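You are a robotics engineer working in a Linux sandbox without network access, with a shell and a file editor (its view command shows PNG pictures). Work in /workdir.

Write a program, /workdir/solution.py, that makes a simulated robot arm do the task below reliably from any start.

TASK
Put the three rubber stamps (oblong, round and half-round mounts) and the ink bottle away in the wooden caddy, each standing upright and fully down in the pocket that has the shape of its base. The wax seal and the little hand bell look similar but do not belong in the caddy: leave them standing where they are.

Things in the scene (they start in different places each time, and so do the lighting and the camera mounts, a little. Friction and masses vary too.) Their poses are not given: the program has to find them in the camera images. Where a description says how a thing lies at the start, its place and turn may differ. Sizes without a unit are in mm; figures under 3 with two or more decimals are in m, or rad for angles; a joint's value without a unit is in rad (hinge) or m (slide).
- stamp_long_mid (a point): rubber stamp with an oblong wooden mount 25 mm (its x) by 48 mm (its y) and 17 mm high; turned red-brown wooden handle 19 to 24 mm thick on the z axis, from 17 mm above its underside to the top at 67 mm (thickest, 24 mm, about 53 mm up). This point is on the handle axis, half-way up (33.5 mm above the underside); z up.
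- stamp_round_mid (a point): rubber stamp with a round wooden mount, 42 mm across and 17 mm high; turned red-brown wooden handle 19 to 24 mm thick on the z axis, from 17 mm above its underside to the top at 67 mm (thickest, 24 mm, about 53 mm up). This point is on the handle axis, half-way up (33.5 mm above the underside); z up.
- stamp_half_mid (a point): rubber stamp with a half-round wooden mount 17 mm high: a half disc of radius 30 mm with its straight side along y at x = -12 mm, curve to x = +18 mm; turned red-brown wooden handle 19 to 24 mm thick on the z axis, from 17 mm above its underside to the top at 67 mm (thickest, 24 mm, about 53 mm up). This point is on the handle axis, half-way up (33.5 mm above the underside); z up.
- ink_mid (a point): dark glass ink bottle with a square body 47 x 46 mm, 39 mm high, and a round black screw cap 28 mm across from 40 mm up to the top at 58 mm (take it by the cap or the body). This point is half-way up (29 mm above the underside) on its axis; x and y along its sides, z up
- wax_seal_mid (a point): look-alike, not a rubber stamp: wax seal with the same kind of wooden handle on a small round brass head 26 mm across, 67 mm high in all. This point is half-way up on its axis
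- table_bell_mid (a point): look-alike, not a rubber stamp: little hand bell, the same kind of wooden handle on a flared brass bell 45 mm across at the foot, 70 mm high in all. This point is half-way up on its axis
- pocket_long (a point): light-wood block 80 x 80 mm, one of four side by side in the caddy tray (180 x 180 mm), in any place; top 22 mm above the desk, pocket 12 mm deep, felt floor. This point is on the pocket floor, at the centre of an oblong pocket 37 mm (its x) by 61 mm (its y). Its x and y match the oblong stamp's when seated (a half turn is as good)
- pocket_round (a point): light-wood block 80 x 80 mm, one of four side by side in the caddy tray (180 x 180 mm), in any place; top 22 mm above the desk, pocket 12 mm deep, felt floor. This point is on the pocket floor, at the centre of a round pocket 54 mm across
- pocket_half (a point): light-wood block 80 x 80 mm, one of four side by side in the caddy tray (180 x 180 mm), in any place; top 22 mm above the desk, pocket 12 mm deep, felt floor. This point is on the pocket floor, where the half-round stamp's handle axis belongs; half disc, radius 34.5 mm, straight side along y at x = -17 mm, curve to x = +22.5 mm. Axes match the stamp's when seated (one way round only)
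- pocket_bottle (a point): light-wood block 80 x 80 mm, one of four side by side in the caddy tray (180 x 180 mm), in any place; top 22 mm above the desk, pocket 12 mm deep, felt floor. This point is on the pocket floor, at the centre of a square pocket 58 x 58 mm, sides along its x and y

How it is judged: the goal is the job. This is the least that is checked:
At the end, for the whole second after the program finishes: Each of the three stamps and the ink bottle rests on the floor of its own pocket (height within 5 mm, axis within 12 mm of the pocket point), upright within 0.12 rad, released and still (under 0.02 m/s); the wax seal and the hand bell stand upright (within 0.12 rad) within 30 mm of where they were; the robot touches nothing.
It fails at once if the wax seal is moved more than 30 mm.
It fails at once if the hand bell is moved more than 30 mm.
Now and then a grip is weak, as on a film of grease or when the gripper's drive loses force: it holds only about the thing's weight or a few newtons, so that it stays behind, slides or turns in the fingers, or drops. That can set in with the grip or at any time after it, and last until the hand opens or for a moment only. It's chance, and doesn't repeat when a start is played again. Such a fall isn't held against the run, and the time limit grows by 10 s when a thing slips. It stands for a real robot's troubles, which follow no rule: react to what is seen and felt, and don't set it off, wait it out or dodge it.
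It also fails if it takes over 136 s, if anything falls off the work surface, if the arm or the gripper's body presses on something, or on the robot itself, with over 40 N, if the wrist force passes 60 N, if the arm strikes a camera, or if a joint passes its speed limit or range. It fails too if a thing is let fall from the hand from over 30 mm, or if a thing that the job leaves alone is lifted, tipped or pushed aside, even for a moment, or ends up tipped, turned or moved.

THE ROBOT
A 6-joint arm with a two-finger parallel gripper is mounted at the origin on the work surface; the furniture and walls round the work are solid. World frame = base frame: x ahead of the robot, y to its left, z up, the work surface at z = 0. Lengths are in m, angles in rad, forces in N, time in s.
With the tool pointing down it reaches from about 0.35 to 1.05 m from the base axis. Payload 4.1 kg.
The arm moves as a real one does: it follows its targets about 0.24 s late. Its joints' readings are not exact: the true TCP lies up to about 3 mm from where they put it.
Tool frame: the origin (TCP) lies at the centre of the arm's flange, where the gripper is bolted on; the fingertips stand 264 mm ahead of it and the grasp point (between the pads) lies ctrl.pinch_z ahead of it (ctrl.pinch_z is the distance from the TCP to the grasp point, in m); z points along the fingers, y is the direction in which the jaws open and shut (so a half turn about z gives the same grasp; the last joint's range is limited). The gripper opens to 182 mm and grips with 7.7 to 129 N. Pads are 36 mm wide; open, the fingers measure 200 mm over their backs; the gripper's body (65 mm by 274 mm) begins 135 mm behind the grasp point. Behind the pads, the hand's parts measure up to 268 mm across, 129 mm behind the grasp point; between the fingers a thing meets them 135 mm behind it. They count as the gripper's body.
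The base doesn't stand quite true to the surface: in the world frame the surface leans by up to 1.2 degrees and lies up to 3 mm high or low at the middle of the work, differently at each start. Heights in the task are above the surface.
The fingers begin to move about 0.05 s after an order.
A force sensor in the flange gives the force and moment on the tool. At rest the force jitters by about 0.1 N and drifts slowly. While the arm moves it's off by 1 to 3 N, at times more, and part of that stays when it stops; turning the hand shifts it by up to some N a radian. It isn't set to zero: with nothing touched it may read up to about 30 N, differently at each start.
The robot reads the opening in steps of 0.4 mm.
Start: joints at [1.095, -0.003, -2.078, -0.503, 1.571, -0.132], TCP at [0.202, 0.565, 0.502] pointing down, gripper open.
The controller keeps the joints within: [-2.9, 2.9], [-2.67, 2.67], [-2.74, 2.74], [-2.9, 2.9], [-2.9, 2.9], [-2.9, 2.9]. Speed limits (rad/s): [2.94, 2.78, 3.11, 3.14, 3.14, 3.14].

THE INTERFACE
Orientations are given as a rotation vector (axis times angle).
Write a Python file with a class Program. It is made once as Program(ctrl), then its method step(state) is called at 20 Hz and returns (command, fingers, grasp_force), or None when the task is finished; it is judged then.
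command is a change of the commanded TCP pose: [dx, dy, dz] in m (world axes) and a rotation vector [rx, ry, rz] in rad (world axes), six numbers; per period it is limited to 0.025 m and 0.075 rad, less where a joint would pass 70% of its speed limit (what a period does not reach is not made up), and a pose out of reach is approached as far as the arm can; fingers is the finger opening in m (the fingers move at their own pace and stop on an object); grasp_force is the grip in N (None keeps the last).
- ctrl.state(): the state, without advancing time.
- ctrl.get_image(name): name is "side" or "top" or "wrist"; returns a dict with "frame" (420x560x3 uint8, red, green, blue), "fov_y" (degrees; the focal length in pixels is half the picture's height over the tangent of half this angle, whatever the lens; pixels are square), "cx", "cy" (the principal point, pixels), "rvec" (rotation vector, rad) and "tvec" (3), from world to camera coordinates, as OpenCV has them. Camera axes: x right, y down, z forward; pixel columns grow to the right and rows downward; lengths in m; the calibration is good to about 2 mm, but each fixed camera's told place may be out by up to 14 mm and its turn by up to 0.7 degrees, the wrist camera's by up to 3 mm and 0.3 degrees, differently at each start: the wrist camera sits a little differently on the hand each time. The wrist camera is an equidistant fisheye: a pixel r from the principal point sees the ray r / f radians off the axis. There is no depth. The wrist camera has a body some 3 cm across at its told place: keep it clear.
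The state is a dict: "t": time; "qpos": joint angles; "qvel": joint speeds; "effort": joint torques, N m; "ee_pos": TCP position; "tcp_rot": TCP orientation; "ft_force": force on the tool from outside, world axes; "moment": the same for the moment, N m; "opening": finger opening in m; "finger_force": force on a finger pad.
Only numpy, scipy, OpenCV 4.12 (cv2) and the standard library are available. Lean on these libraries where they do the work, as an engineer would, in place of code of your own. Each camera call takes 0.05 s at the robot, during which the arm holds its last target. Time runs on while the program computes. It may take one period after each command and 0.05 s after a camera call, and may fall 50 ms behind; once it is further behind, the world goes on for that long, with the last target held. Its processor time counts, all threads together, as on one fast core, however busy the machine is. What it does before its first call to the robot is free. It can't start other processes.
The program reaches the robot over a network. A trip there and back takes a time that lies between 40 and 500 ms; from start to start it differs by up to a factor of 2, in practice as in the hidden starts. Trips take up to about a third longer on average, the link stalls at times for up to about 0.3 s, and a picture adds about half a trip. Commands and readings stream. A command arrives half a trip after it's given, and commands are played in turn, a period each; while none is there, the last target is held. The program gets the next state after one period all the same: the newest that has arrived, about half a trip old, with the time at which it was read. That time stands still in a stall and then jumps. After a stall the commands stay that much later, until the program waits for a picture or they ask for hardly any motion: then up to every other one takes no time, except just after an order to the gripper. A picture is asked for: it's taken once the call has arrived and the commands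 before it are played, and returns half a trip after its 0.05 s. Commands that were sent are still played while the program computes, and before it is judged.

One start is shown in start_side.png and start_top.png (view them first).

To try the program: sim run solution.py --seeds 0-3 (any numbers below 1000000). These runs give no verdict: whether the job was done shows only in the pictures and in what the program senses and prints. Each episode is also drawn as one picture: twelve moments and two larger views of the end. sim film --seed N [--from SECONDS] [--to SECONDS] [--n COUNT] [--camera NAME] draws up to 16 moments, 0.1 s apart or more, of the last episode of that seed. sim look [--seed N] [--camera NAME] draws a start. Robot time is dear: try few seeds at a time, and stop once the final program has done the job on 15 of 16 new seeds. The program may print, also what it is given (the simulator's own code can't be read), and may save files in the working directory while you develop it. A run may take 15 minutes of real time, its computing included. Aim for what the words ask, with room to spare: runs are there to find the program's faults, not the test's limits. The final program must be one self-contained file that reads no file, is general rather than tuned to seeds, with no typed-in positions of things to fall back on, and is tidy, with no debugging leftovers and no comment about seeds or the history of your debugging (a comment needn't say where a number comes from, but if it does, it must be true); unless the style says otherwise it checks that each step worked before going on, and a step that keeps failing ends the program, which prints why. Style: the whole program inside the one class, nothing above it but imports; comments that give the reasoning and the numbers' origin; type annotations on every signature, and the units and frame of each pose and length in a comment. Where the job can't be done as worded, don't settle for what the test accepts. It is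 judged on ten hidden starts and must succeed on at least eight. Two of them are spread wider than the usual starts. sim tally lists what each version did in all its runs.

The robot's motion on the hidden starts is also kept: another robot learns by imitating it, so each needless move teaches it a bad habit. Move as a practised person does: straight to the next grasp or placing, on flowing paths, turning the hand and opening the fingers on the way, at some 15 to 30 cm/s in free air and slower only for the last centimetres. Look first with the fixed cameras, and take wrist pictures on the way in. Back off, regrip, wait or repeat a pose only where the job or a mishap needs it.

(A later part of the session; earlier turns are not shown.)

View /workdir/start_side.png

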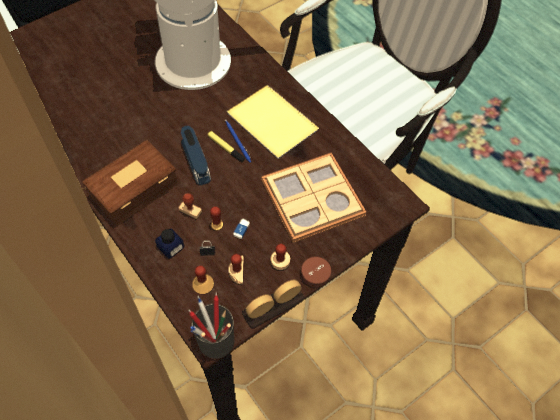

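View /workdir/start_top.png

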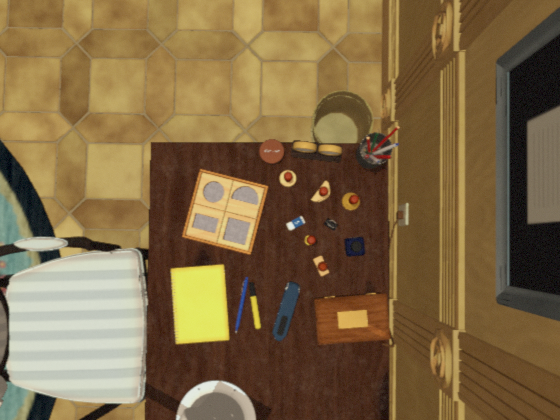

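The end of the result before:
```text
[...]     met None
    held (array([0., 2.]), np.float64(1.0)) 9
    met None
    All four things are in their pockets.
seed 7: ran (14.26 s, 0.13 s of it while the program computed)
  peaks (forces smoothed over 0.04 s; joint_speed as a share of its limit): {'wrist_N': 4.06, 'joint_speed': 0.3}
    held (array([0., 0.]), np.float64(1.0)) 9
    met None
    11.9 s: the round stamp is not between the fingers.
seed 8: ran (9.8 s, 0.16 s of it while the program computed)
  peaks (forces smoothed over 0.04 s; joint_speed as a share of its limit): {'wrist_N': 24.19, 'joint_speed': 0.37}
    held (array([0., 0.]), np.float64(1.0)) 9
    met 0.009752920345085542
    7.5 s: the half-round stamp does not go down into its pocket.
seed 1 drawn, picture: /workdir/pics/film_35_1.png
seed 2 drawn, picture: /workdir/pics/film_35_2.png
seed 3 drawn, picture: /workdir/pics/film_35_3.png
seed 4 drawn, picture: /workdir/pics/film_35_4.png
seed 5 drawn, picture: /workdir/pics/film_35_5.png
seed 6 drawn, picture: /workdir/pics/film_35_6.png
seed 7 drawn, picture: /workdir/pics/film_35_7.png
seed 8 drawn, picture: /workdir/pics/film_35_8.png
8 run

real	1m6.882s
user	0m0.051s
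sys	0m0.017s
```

```bash
cd /workdir; cat > tr.py <<'E'
import pickle,sys,numpy as np
from scipy.spatial.transform import Rotation as R
np.set_printoptions(precision=1,suppress=True,linewidth=220)
log,pics,notes,*_=pickle.load(open('data/ep_%s.pkl'%sys.argv[1],'rb'))
pi={p[1]:i for i,p in enumerate(pics)}
for i,(s,h,o,c) in enumerate(log):
    if float(sys.argv[2])<=s['t']<=float(sys.argv[3]):
        tip=s['ee_pos']+R.from_rotvec(s['tcp_rot']).apply([0,0,.264])
        print('%.2f'%s['t'],h[:3]*1e3,'%.2f %.2f'%tuple(h[3:]),tip*1e3,s['ft_force'],'%.1f %.1f ff %.1f cpu %.0f'%(o*1e3,s['opening']*1e3,s['finger_force'],c*1e3),'PIC%d'%pi[i] if i in pi else '')
E
cat > ends.py <<'E'
import pickle,sys,numpy as np,cv2
rows=[]
for seed in sys.argv[1:]:
    log,pics,notes,*_=pickle.load(open('data/ep_%s.pkl'%seed,'rb'))
    w=[p[2]['frame'] for p in pics if p[0]=='wrist'][-3:]
    r=[cv2.resize(f[130:290,180:390],None,fx=2,fy=2,interpolation=cv2.INTER_CUBIC) for f in w]+[cv2.resize(pics[-1][2]['frame'][140:340,150:440],(464,320),interpolation=cv2.INTER_CUBIC)]
    rows.append(np.hstack(r));cv2.putText(rows[-1],seed,(5,20),0,.7,(0,255,0),2)
    print(seed,[(n[0],n[1],n[2],n[3]) for n in notes[-3:]])
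cv2.imwrite('o.png',np.vstack(rows)[...,::-1])
E
python3 ends.py 1 3 4 7 8; python3 tr.py 3 4.0 6.6; python3 tr.py 7 11.2 12.2; python3 tr.py 8 3.9 8
```

View /workdir/o.png

```text
1 [(4, 'caddy', True, [0.7, 0.95, 0.92, 0.96, 0.85]), (5, 'caddy', True, [0.74, 0.79, 0.96, 0.82]), (5, 'oblong stamp', False, [0.3, 1.0])]
3 [(3, 'fingers', True, [1.0, 1.0]), (3, 'caddy', True, [0.97, 0.9, 1.0, 0.93, 0.87]), (3, 'ink bottle', True, [1.0, 0.77])]
4 [(10, 'caddy', True, [1.0, 0.94, 1.0, 0.94, 0.93]), (11, 'caddy', True, [1.0, 0.88, 1.0, 0.5, 0.92]), (11, 'oblong stamp', False, [0.12, 1.0])]
7 [(6, 'fingers', True, [0.97, 1.0]), (6, 'caddy', True, [0.89, 0.81, 0.96, 0.61, 0.81]), (6, 'round stamp', True, [1.0, 1.0])]
8 [(3, 'caddy', True, [1.0, 0.9, 0.93, 0.93, 0.86]), (3, 'half-round stamp', True, [1.0, 1.0]), (4, 'caddy', True, [0.98, 0.88, 1.0, 1.0, 0.96])]
4.11 [ 549.4 -130.6   54.5] 1.23 0.00 [ 547.  -124.5   76.8] [ 2.6 -0.9 -0. ] 52.0 52.1 ff 0.0 cpu 0 
4.16 [ 549.4 -130.4   50.5] 1.23 0.00 [ 546.8 -126.6   71.6] [ 2.7 -0.5 -1. ] 52.0 52.1 ff 0.0 cpu 1 
4.21 [ 549.4 -130.3   47.3] 1.23 0.00 [ 546.8 -127.8   68.2] [ 2.4 -0.  -0.8] 52.0 52.1 ff 0.0 cpu 0 
4.26 [ 549.4 -130.3   45.1] 1.23 0.00 [ 547.5 -128.7   66.4] [ 1.9 -0.  -0.2] 52.0 52.1 ff 0.0 cpu 1 
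4.31 [ 549.4 -130.3   43. ] 1.23 0.00 [ 548.7 -129.6   65.3] [ 1.8 -0.4  0.7] 52.0 52.1 ff 0.0 cpu 0 
4.36 [ 549.4 -130.3   43. ] 1.23 0.00 [ 550.1 -130.3   63.7] [ 2.  -1.   0.9] 52.0 52.1 ff 0.0 cpu 0 
4.41 [ 549.4 -130.3   43. ] 1.23 0.00 [ 551.2 -130.8   61.3] [2.  0.2 0.6] 52.0 52.1 ff 0.0 cpu 0 
4.46 [ 549.4 -130.3   43. ] 1.23 0.00 [ 552.  -131.    58.2] [ 1.2 -0.1  0.8] 52.0 52.1 ff 0.0 cpu 0 
4.51 [ 549.4 -130.3   43. ] 1.23 0.00 [ 552.5 -131.2   55. ] [1.8 0.2 0.1] 52.0 52.1 ff 0.0 cpu 0 
4.56 [ 549.4 -130.3   43. ] 1.23 0.00 [ 552.9 -131.4   52.1] [ 1.8  0.3 -0.4] 52.0 52.1 ff 0.0 cpu 0 
4.61 [ 549.4 -130.3   43. ] 1.23 0.00 [ 553.1 -131.5   49.8] [2.1 0.2 0. ] 52.0 52.1 ff 0.0 cpu 0 
4.66 [ 549.4 -130.3   43. ] 1.23 0.00 [ 553.4 -131.3   48.3] [ 1.9  0.3 -0. ] 52.0 52.1 ff 0.0 cpu 1 
4.71 [ 549.4 -130.3   43. ] 1.23 0.00 [ 553.4 -131.    47.3] [2.3 0.3 0. ] 52.0 52.1 ff 0.0 cpu 0 
4.76 [ 549.4 -130.3   43. ] 1.23 0.00 [ 552.7 -130.8   46.5] [ 1.7  0.4 -0.2] 52.0 52.1 ff 0.0 cpu 0 
4.81 [ 549.4 -130.3   43. ] 1.23 0.00 [ 552.  -130.5   45.8] [2.  0.3 0.1] 52.0 52.1 ff 0.0 cpu 0 
4.86 [ 549.4 -130.3   43. ] 1.23 0.00 [ 551.4 -130.2   45.3] [1.8 0.3 0.3] 52.0 52.1 ff 0.0 cpu 0 
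4.91 [ 549.4 -130.3   43. ] 1.23 0.00 [ 551.  -130.1   45.1] [1.5 0.4 0.1] 52.0 52.1 ff 0.0 cpu 0 
4.96 [ 549.4 -130.3   43. ] 1.23 0.00 [ 550.8 -130.    44.8] [ 1.8 -0.1  0.1] 52.0 52.1 ff 0.0 cpu 0 
5.01 [ 549.4 -130.3   43. ] 1.23 0.00 [ 550.6 -129.9   44.7] [ 1.8 -0.2  0.1] 52.0 52.1 ff 0.0 cpu 0 
5.06 [ 549.4 -130.3   43. ] 1.23 0.00 [ 550.4 -129.9   44.5] [ 2.1 -0.2  0.1] 0.0 52.1 ff 0.0 cpu 0 
5.11 [ 549.4 -130.3   43. ] 1.23 0.00 [ 550.3 -129.8   44.3] [ 2.1 -0.6  0.3] 0.0 52.1 ff 0.0 cpu 0 
5.16 [ 549.4 -130.3   43. ] 1.23 0.00 [ 550.2 -129.8   44.2] [ 2.1 -0.4  0. ] 0.0 52.1 ff 0.0 cpu 0 
5.21 [ 549.4 -130.3   43. ] 1.23 0.00 [ 550.1 -129.7   44.1] [ 1.9 -0.2 -0.2] 0.0 50.2 ff 0.0 cpu 0 
5.26 [ 549.4 -130.3   43. ] 1.23 0.00 [ 550.  -129.7   44. ] [ 2.3 -0.1  0.1] 0.0 41.7 ff 0.0 cpu 0 
5.31 [ 549.4 -130.3   43. ] 1.23 0.00 [ 549.9 -129.7   43.9] [ 2.3 -0.  -0.1] 0.0 31.0 ff 0.0 cpu 0 
5.36 [ 549.4 -130.3   43. ] 1.23 0.00 [ 549.9 -129.7   43.9] [1.3 0.1 1.8] 0.0 26.0 ff 18.0 cpu 0 
5.41 [ 549.4 -130.3   44.5] 1.23 0.00 [ 549.9 -129.7   43.9] [1.5 0.2 1.5] 0.0 26.0 ff 18.0 cpu 0 
5.46 [ 549.4 -130.3   47.3] 1.23 0.00 [ 549.9 -129.7   43.9] [ 1.4 -0.   1.9] 0.0 26.0 ff 18.0 cpu 0 
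5.51 [ 549.4 -130.3   51.9] 1.23 0.00 [ 549.9 -129.7   43.9] [ 1.4 -0.   1.7] 0.0 26.0 ff 18.0 cpu 0 
5.56 [ 549.4 -130.3   58.3] 1.23 0.00 [ 549.9 -129.7   43.9] [2.  0.2 0.6] 0.0 26.4 ff 7.8 cpu 0 
5.61 [ 549.4 -130.3   66.3] 1.23 0.00 [ 549.9 -129.7   43.9] [2.  0.1 0.6] 0.0 26.4 ff 4.9 cpu 0 
5.66 [ 549.4 -130.3   75.9] 1.23 0.00 [ 549.9 -129.7   43.9] [ 1.9 -0.1  0.3] 0.0 26.4 ff 4.6 cpu 0 
5.71 [ 549.4 -130.2   87. ] 1.23 0.00 [ 549.9 -129.7   44. ] [ 1.7  0.5 -0.6] 0.0 26.4 ff 4.6 cpu 0 
5.76 [ 549.6 -129.3   97. ] 1.22 0.00 [ 549.2 -129.4   44.7] [ 3.1 -0.1 -0.4] 0.0 26.4 ff 4.6 cpu 0 
5.81 [ 549.8 -126.9  105.4] 1.22 0.00 [ 547.4 -128.7   46.3] [ 2.5 -0.3 -1.3] 0.0 26.4 ff 4.6 cpu 0 
5.86 [ 550.3 -123.1  112.7] 1.22 0.00 [ 545.7 -128.    49.9] [ 2.2 -0.4 -1.6] 0.0 26.0 ff 4.5 cpu 0 
5.91 [ 550.9 -118.   119. ] 1.21 0.00 [ 544.1 -127.4   55.2] [1.  0.  0.9] 0.0 23.0 ff 3.1 cpu 0 
5.96 [ 551.5 -112.7  123.3] 1.21 0.00 [ 543. -127.   62.] [ 1.9  0.  -1. ] 0.0 8.8 ff 0.0 cpu 0 
6.01 [ 552.  -108.1  126.1] 1.21 0.00 [ 542.8 -126.9   70.3] [ 0.6 -0.  -1.6] 0.0 3.1 ff 0.0 cpu 0 
6.06 [ 552.4 -104.8  127.9] 1.21 0.00 [ 543.4 -127.1   79.6] [ 0.9 -0.9  0.5] 0.0 1.1 ff 0.0 cpu 0 
6.11 [ 552.6 -103.1  128.8] 1.20 0.00 [ 544.1 -127.4   88.7] [ 2.2 -0.4  1.1] 0.0 0.4 ff 0.0 cpu 0 
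6.16 [ 552.6 -103.1  128.8] 1.20 0.00 [ 544.5 -127.4   97.2] [ 1.6 -2.4  0.4] 0.0 0.4 ff 0.0 cpu 0 
6.21 [ 552.6 -103.1  128.8] 1.20 0.00 [ 545.1 -126.   104.6] [ 1.3 -1.9  1.3] 0.0 0.4 ff 0.0 cpu 0 
6.26 [ 552.6 -103.1  128.8] 1.20 0.00 [ 545.7 -123.2  110.7] [1.7 0.7 0.9] 0.0 0.4 ff 0.0 cpu 0 
6.31 [ 552.6 -103.1  128.8] 1.20 0.00 [ 546.2 -119.6  115.4] [0.9 0.3 0.3] 0.0 0.4 ff 0.0 cpu 0 
6.36 [ 552.6 -103.1  128.8] 1.20 0.00 [ 547.1 -115.8  119.1] [ 1.8  0.7 -0.1] 0.0 0.4 ff 0.0 cpu 0 
6.41 [ 552.6 -103.1  128.8] 1.20 0.00 [ 548.2 -112.3  122.1] [2.7 0.9 0.1] 0.0 0.4 ff 0.0 cpu 0 
6.46 [ 552.6 -103.1  128.8] 1.20 0.00 [ 549.4 -109.5  124.2] [ 2.4 -0.   0.5] 0.0 0.4 ff 0.0 cpu 0 
6.51 [ 552.6 -103.1  128.8] 1.20 0.00 [ 550.3 -107.3  125.6] [ 1.9 -0.1  0.7] 0.0 0.4 ff 0.0 cpu 0 
6.56 [ 552.6 -103.1  128.8] 1.20 0.00 [ 550.9 -105.8  126.5] [1.8 0.1 0.3] 0.0 0.4 ff 0.0 cpu 0 
11.21 [ 473.1 -133.2   30.4] 2.20 0.00 [ 472.9 -132.3   40. ] [-2.4 -1.8  0.5] 52.0 52.1 ff 0.0 cpu 0 
11.26 [ 473.1 -133.2   30.4] 2.20 0.00 [ 472.6 -132.2   36.8] [-1.9 -2.5  0.6] 52.0 52.1 ff 0.0 cpu 0 
11.31 [ 473.1 -133.2   30.4] 2.20 0.00 [ 472.4 -132.1   34.3] [-1.9 -2.4  0.4] 52.0 52.1 ff 0.0 cpu 0 
11.36 [ 473.1 -133.2   30.4] 2.20 0.00 [ 472.3 -132.1   32.8] [-1.8 -1.9  0.3] 52.0 52.1 ff 0.0 cpu 0 
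11.37 [ 473.1 -133.2   30.4] 2.20 0.00 [ 472.3 -132.2   32.7] [-1.8 -2.  -0.2] 52.0 52.1 ff 0.0 cpu 0 
11.37 [ 473.1 -133.2   30.4] 2.20 0.00 [ 472.3 -132.2   32.7] [-1.8 -2.  -0.2] 52.0 52.1 ff 0.0 cpu 0 
11.37 [ 473.1 -133.2   30.4] 2.20 0.00 [ 472.3 -132.2   32.7] [-1.8 -2.  -0.2] 52.0 52.1 ff 0.0 cpu 0 
11.37 [ 473.1 -133.2   30.4] 2.20 0.00 [ 472.3 -132.2   32.7] [-1.8 -2.  -0.2] 52.0 52.1 ff 0.0 cpu 0 
11.37 [ 473.1 -133.2   30.4] 2.20 0.00 [ 472.3 -132.2   32.7] [-1.8 -2.  -0.2] 52.0 52.1 ff 0.0 cpu 0 
11.66 [ 473.1 -133.2   30.4] 2.20 0.00 [ 473.4 -132.7   31.9] [-1.5 -2.2  0.8] 0.0 52.1 ff 0.0 cpu 1 
11.71 [ 473.1 -133.2   30.4] 2.20 0.00 [ 473.3 -132.7   31.8] [-1.7 -2.1  0.8] 0.0 52.1 ff 0.0 cpu 0 
11.76 [ 473.1 -133.2   30.4] 2.20 0.00 [ 473.3 -132.7   31.7] [-1.6 -2.3  0.9] 0.0 52.1 ff 0.0 cpu 0 
11.81 [ 473.1 -133.2   30.4] 2.20 0.00 [ 473.2 -132.7   31.5] [-1.7 -2.2  0.6] 0.0 52.1 ff 0.0 cpu 0 
11.86 [ 473.1 -133.2   30.4] 2.20 0.00 [ 473.2 -132.7   31.4] [-1.7 -1.9  0.6] 0.0 52.1 ff 0.0 cpu 0 
11.91 [ 473.1 -133.2   30.4] 2.20 0.00 [ 473.1 -132.7   31.4] [-1.7 -1.9  0.6] 0.0 47.9 ff 0.0 cpu 0 
11.93 [ 473.1 -133.2   30.4] 2.20 0.00 [ 473.1 -132.7   31.3] [-1.3 -2.   0.4] 0.0 45.2 ff 0.0 cpu 0 
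11.93 [ 473.1 -133.2   30.4] 2.20 0.00 [ 473.1 -132.7   31.3] [-1.3 -2.   0.4] 0.0 45.2 ff 0.0 cpu 0 
12.06 [ 473.1 -133.2   30.4] 2.20 0.00 [ 473.1 -132.7   31.3] [-2.4 -2.3  2.1] 0.0 21.8 ff 17.8 cpu 0 
12.11 [ 473.1 -133.2   30.4] 2.20 0.00 [ 473.1 -132.7   31.3] [-2.4 -2.2  2.3] 0.0 21.8 ff 17.8 cpu 0 
12.15 [ 473.1 -133.2   30.4] 2.20 0.00 [ 473.1 -132.7   31.3] [-2.4 -2.4  2. ] 0.0 21.8 ff 17.8 cpu 0 
3.92 [ 465.5 -116.4   45. ] 1.23 0.00 [ 468.3 -111.7   76.4] [1.1 0.1 2.7] 52.0 52.1 ff 0.0 cpu 0 
3.97 [ 465.7 -116.4   40.3] 1.23 0.00 [ 468.8 -114.2   71.1] [0.  0.2 2. ] 52.0 52.1 ff 0.0 cpu 0 
4.02 [ 465.7 -116.4   36.6] 1.23 0.00 [ 469.2 -115.9   67.2] [0.4 0.4 3.1] 52.0 52.1 ff 0.0 cpu 0 
4.07 [ 465.7 -116.4   33.6] 1.23 0.00 [ 469.7 -116.9   64.6] [-0.2  0.6  3.8] 52.0 52.1 ff 0.0 cpu 0 
4.12 [ 465.7 -116.4   31.4] 1.23 0.00 [ 470.  -117.5   61.9] [-0.  -0.2  3.9] 52.0 52.1 ff 0.0 cpu 0 
4.17 [ 465.7 -116.4   29.3] 1.23 0.00 [ 470.  -117.8   58.3] [-0.2 -0.2  3.9] 52.0 52.1 ff 0.0 cpu 0 
4.22 [ 465.7 -116.4   29.3] 1.23 0.00 [ 469.9 -117.9   54.1] [-0.6  0.6  3.5] 52.0 52.1 ff 0.0 cpu 0 
4.27 [ 465.7 -116.4   29.3] 1.23 0.00 [ 469.7 -117.9   49.7] [0.  0.1 3. ] 52.0 52.1 ff 0.0 cpu 0 
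4.32 [ 465.7 -116.4   29.3] 1.23 0.00 [ 469.4 -117.9   45.4] [ 0.2 -0.   3.4] 52.0 52.1 ff 0.0 cpu 0 
4.37 [ 465.7 -116.4   29.3] 1.23 0.00 [ 469.  -117.8   41.5] [-0.4  0.7  3.3] 52.0 52.1 ff 0.0 cpu 0 
4.42 [ 465.7 -116.4   29.3] 1.23 0.00 [ 468.3 -117.5   37.9] [0.3 0.3 3.5] 52.0 52.1 ff 0.0 cpu 0 
4.47 [ 465.7 -116.4   29.3] 1.23 0.00 [ 467.5 -117.1   35. ] [-0.5 -0.5  3.2] 52.0 52.1 ff 0.0 cpu 0 
4.52 [ 465.7 -116.4   29.3] 1.23 0.00 [ 466.7 -116.8   33. ] [-0.2 -0.   3.2] 52.0 52.1 ff 0.0 cpu 0 
4.57 [ 465.7 -116.4   29.3] 1.23 0.00 [ 466.4 -116.7   31.9] [-0.1  0.2  3.4] 52.0 52.1 ff 0.0 cpu 0 
4.62 [ 465.7 -116.4   29.3] 1.23 0.00 [ 466.4 -116.6   31.4] [-0.2  0.5  3.8] 52.0 52.1 ff 0.0 cpu 0 
4.67 [ 465.7 -116.4   29.3] 1.23 0.00 [ 466.4 -116.7   31.2] [-0.2  0.6  4. ] 52.0 52.1 ff 0.0 cpu 0 
4.72 [ 465.7 -116.4   29.3] 1.23 0.00 [ 466.5 -116.7   31.2] [0.1 0.2 3.9] 52.0 52.1 ff 0.0 cpu 0 
4.77 [ 465.7 -116.4   29.3] 1.23 0.00 [ 466.5 -116.7   31.1] [-0.1  0.6  3.7] 0.0 52.1 ff 0.0 cpu 0 
4.82 [ 465.7 -116.4   29.3] 1.23 0.00 [ 466.4 -116.7   31. ] [-0.1  0.7  3.8] 0.0 52.1 ff 0.0 cpu 0 
4.87 [ 465.7 -116.4   29.3] 1.23 0.00 [ 466.4 -116.6   30.8] [-0.3  0.1  4. ] 0.0 52.1 ff 0.0 cpu 0 
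4.92 [ 465.7 -116.4   29.3] 1.23 0.00 [ 466.4 -116.2   30.7] [0.1 0.5 3.8] 0.0 49.0 ff 0.0 cpu 0 
4.97 [ 465.7 -116.4   29.3] 1.23 0.00 [ 466.4 -116.1   30.5] [-0.1  0.4  4. ] 0.0 40.2 ff 0.0 cpu 0 
5.02 [ 465.7 -116.4   29.3] 1.23 0.00 [ 466.3 -116.1   30.4] [-0.   0.2  3.8] 0.0 28.7 ff 0.0 cpu 0 
5.07 [ 465.7 -116.4   29.3] 1.23 0.00 [ 466.3 -116.    30.3] [ 1.2 -0.   5. ] 0.0 22.2 ff 17.9 cpu 0 
5.12 [ 465.7 -116.4   30.8] 1.23 0.00 [ 466.2 -116.    30.3] [0.8 0.4 6.1] 0.0 22.2 ff 17.8 cpu 0 
5.17 [ 465.7 -116.4   33.8] 1.23 0.00 [ 466.2 -116.    30.3] [0.6 0.4 6.7] 0.0 22.2 ff 17.8 cpu 0 
5.22 [ 465.7 -116.4   38.6] 1.23 0.00 [ 466.2 -116.    30.3] [0.7 0.6 7.2] 0.0 22.2 ff 17.8 cpu 0 
5.27 [ 465.7 -116.4   45.1] 1.23 0.00 [ 466.2 -116.    30.3] [0.4 0.6 7.9] 0.0 22.2 ff 17.8 cpu 0 
5.32 [ 465.7 -116.4   53.4] 1.23 0.00 [ 466.2 -116.    30.3] [0.5 0.6 7.6] 0.0 22.2 ff 17.8 cpu 0 
5.37 [ 465.7 -116.4   63.4] 1.23 0.00 [ 466.2 -116.    30.3] [0.3 0.5 7.1] 0.0 22.2 ff 17.8 cpu 0 
5.42 [ 465.8 -116.3   74.6] 1.22 0.00 [ 466.1 -116.    30.7] [ 1.1 -0.7  3.6] 0.0 22.2 ff 17.9 cpu 0 
5.47 [ 466.4 -114.9   84.2] 1.21 0.00 [ 464.6 -115.3   31.3] [0.6 0.2 1.3] 0.0 22.2 ff 17.9 cpu 0 
5.52 [ 467.5 -112.2   92.4] 1.19 0.00 [ 462.8 -114.5   33.6] [ 0.3 -0.4  0.8] 0.0 22.2 ff 17.9 cpu 0 
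5.57 [ 469.1 -108.3   99.4] 1.17 0.00 [ 461.2 -113.8   37.7] [0.1 0.5 1.9] 0.0 22.2 ff 17.9 cpu 0 
5.62 [ 471.4 -102.9  105.5] 1.16 0.00 [ 459.2 -113.    43. ] [-0.6  0.   1. ] 0.0 22.2 ff 17.9 cpu 0 
5.67 [474.2 -96.1 110.6] 1.14 0.00 [ 458.1 -112.5   50.1] [-1.9 -0.4  0. ] 0.0 22.2 ff 17.9 cpu 0 
5.72 [477.8 -87.6 114.7] 1.11 0.00 [ 458.5 -112.7   58.7] [-0.7  0.6  1.2] 0.0 22.2 ff 17.9 cpu 0 
5.77 [482.  -77.4 117.7] 1.08 0.00 [ 459.6 -113.2   68. ] [-0.3  0.4  1.9] 0.0 22.2 ff 17.9 cpu 0 
5.82 [486.6 -66.6 119.5] 1.05 0.00 [ 461.1 -113.5   77.1] [0.1 0.2 3. ] 0.0 22.2 ff 17.9 cpu 0 
5.87 [491.1 -55.7 120.2] 1.01 0.00 [ 462.7 -112.2   85.3] [-1.1 -0.8  3.4] 0.0 22.2 ff 17.9 cpu 0 
5.92 [495.6 -45.  120.2] 0.98 0.00 [ 464.8 -109.    92.4] [-1.2 -1.3  4.1] 0.0 22.2 ff 17.9 cpu 0 
5.97 [500.  -34.3 120.2] 0.94 0.00 [ 467.4 -104.1   98.6] [-1.  -2.   2.9] 0.0 22.2 ff 17.9 cpu 0 
6.02 [504.5 -23.7 120.2] 0.91 0.00 [470.4 -97.5 103.7] [-0.5 -0.8  3.5] 0.0 22.2 ff 17.9 cpu 0 
6.07 [508.9 -13.1 120.2] 0.87 0.00 [474.  -89.7 107.8] [-2.5 -0.7  3. ] 0.0 22.2 ff 17.9 cpu 0 
6.12 [513.4  -2.4 120.2] 0.83 0.00 [478.  -80.9 110.8] [-1.4 -0.   3.7] 0.0 22.2 ff 17.9 cpu 0 
6.17 [517.8   8.3 120.2] 0.80 0.00 [482.2 -71.4 113. ] [-1.   1.3  2. ] 0.0 22.2 ff 17.9 cpu 0 
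6.22 [522.3  19.  120.1] 0.76 0.00 [486.9 -61.7 115.5] [-3.1  1.7  3.3] 0.0 22.2 ff 17.9 cpu 0 
6.27 [526.9  29.9 119.2] 0.73 0.00 [491.7 -51.6 117.4] [-2.7  2.1  3.6] 0.0 22.2 ff 17.9 cpu 0 
6.32 [531.4  40.7 117.2] 0.69 0.00 [496.2 -41.4 118.4] [-0.4  2.5  2.2] 0.0 22.2 ff 17.9 cpu 0 
6.37 [535.5  50.6 113.9] 0.66 0.00 [500.7 -31.  118.8] [-1.1  2.4  2.5] 0.0 22.2 ff 17.9 cpu 0 
6.42 [538.9  58.7 109.6] 0.64 0.00 [505.1 -20.6 118.9] [-2.2  1.5  2.9] 0.0 22.2 ff 17.9 cpu 0 
6.47 [541.6  65.2 104.3] 0.62 0.00 [509.7 -10.1 118.9] [-3.4  2.7  3.7] 0.0 22.2 ff 17.9 cpu 0 
6.52 [543.7  70.2  98. ] 0.60 0.00 [514.1   0.5 118.5] [-2.2  1.8  3.8] 0.0 22.2 ff 17.9 cpu 0 
6.57 [545.3  73.9  90.7] 0.59 0.00 [518.1  11.1 117.4] [-1.8  2.9  3.6] 0.0 22.2 ff 17.9 cpu 0 
6.62 [546.2  76.4  82.3] 0.57 0.00 [521.4  21.5 115.2] [-2.1  5.8  3.5] 0.0 22.2 ff 17.9 cpu 21 PIC4
6.82 [546.5  77.5  73.4] 0.56 0.00 [534.7  54.  100.5] [-2.6  4.8  3.1] 0.0 22.2 ff 17.9 cpu 0 
6.87 [546.3  77.7  65.8] 0.55 0.00 [535.7  58.7  95.6] [-2.8  4.4  2.4] 0.0 22.2 ff 17.9 cpu 0 
6.92 [546.1  77.9  59.4] 0.55 0.00 [536.2  62.   91.9] [-3.6  5.   2.5] 0.0 22.2 ff 17.9 cpu 0 
6.97 [545.9  78.   54.2] 0.55 0.00 [537.5  64.5  89.7] [-4.1  4.   3.3] 0.0 22.2 ff 17.9 cpu 0 
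7.02 [545.9  78.1  49.9] 0.55 0.00 [540.3  66.9  88. ] [-3.2  4.6  3.8] 0.0 22.2 ff 17.9 cpu 0 
7.07 [545.9  78.1  46.4] 0.55 0.00 [543.   69.3  84.9] [-2.   4.7  3.8] 0.0 22.2 ff 17.9 cpu 0 
7.12 [545.9  78.1  43.6] 0.55 0.00 [544.9  71.1  80.2] [-3.4  5.9  3.7] 0.0 22.2 ff 17.9 cpu 0 
7.17 [545.9  78.1  41.2] 0.55 0.00 [546.6  72.4  74.9] [-3.   5.3  3.8] 0.0 22.2 ff 17.9 cpu 0 
7.22 [545.9  78.1  39.2] 0.55 0.00 [548.3  73.1  69.6] [-4.6  4.9  2.7] 0.0 22.2 ff 17.9 cpu 0 
7.27 [545.9  78.1  39.2] 0.55 0.00 [549.7  73.6  64.7] [-2.4  4.3  1.8] 0.0 22.2 ff 17.9 cpu 0 
7.32 [545.9  78.1  39.2] 0.55 0.00 [550.4  73.9  60.1] [-1.9  4.2  2.1] 0.0 22.2 ff 17.9 cpu 1 
7.37 [545.9  78.1  39.2] 0.55 0.00 [550.3  74.2  55.6] [-3.3  3.9  2.1] 0.0 22.2 ff 17.9 cpu 0 
7.42 [545.9  78.1  39.2] 0.55 0.00 [549.5  74.8  51.4] [-5.3  5.   6.3] 0.0 22.2 ff 17.7 cpu 1 
7.47 [545.9  78.1  49. ] 0.55 0.00 [550.1  76.7  49. ] [-15.3  15.8  37.7] 0.0 22.2 ff 17.7 cpu 0 
7.52 [545.9  78.1  49. ] 0.55 0.00 [549.4  77.4  46.4] [-10.4  12.4  29.7] 0.0 21.8 ff 17.7 cpu 0 
7.57 [545.9  78.1  49. ] 0.55 0.00 [548.6  77.5  44.3] [-3.1  6.7  4.5] 0.0 21.8 ff 18.1 cpu 0 
7.62 [545.9  78.1  49. ] 0.55 0.00 [547.9  77.5  42.7] [-3.   4.3  2.9] 0.0 22.2 ff 18.1 cpu 0 
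7.67 [545.9  78.1  49. ] 0.55 0.00 [547.4  77.7  42.3] [-3.3  4.5  3.3] 0.0 22.2 ff 18.1 cpu 0 
7.72 [545.9  78.1  49. ] 0.55 0.00 [547.6  78.   42.8] [-3.2  5.2  2.7] 0.0 22.2 ff 18.1 cpu 0 
7.77 [545.9  78.1  49. ] 0.55 0.00 [547.6  78.3  44.1] [-2.9  5.2  3. ] 0.0 22.2 ff 18.1 cpu 0 
7.82 [545.9  78.1  49. ] 0.55 0.00 [547.   78.6  45.3] [-3.1  4.6  3.2] 0.0 22.2 ff 18.1 cpu 0 
7.87 [545.9  78.1  49. ] 0.55 0.00 [546.7  78.9  46.7] [-3.2  4.9  3. ] 0.0 22.2 ff 18.1 cpu 0 
7.92 [545.9  78.1  49. ] 0.55 0.00 [546.6  79.1  47.9] [-3.2  4.2  2.7] 0.0 22.2 ff 18.1 cpu 0 
7.97 [545.9  78.1  49. ] 0.55 0.00 [546.5  78.9  48.7] [-3.2  4.4  3.1] 0.0 22.2 ff 18.1 cpu 0
```

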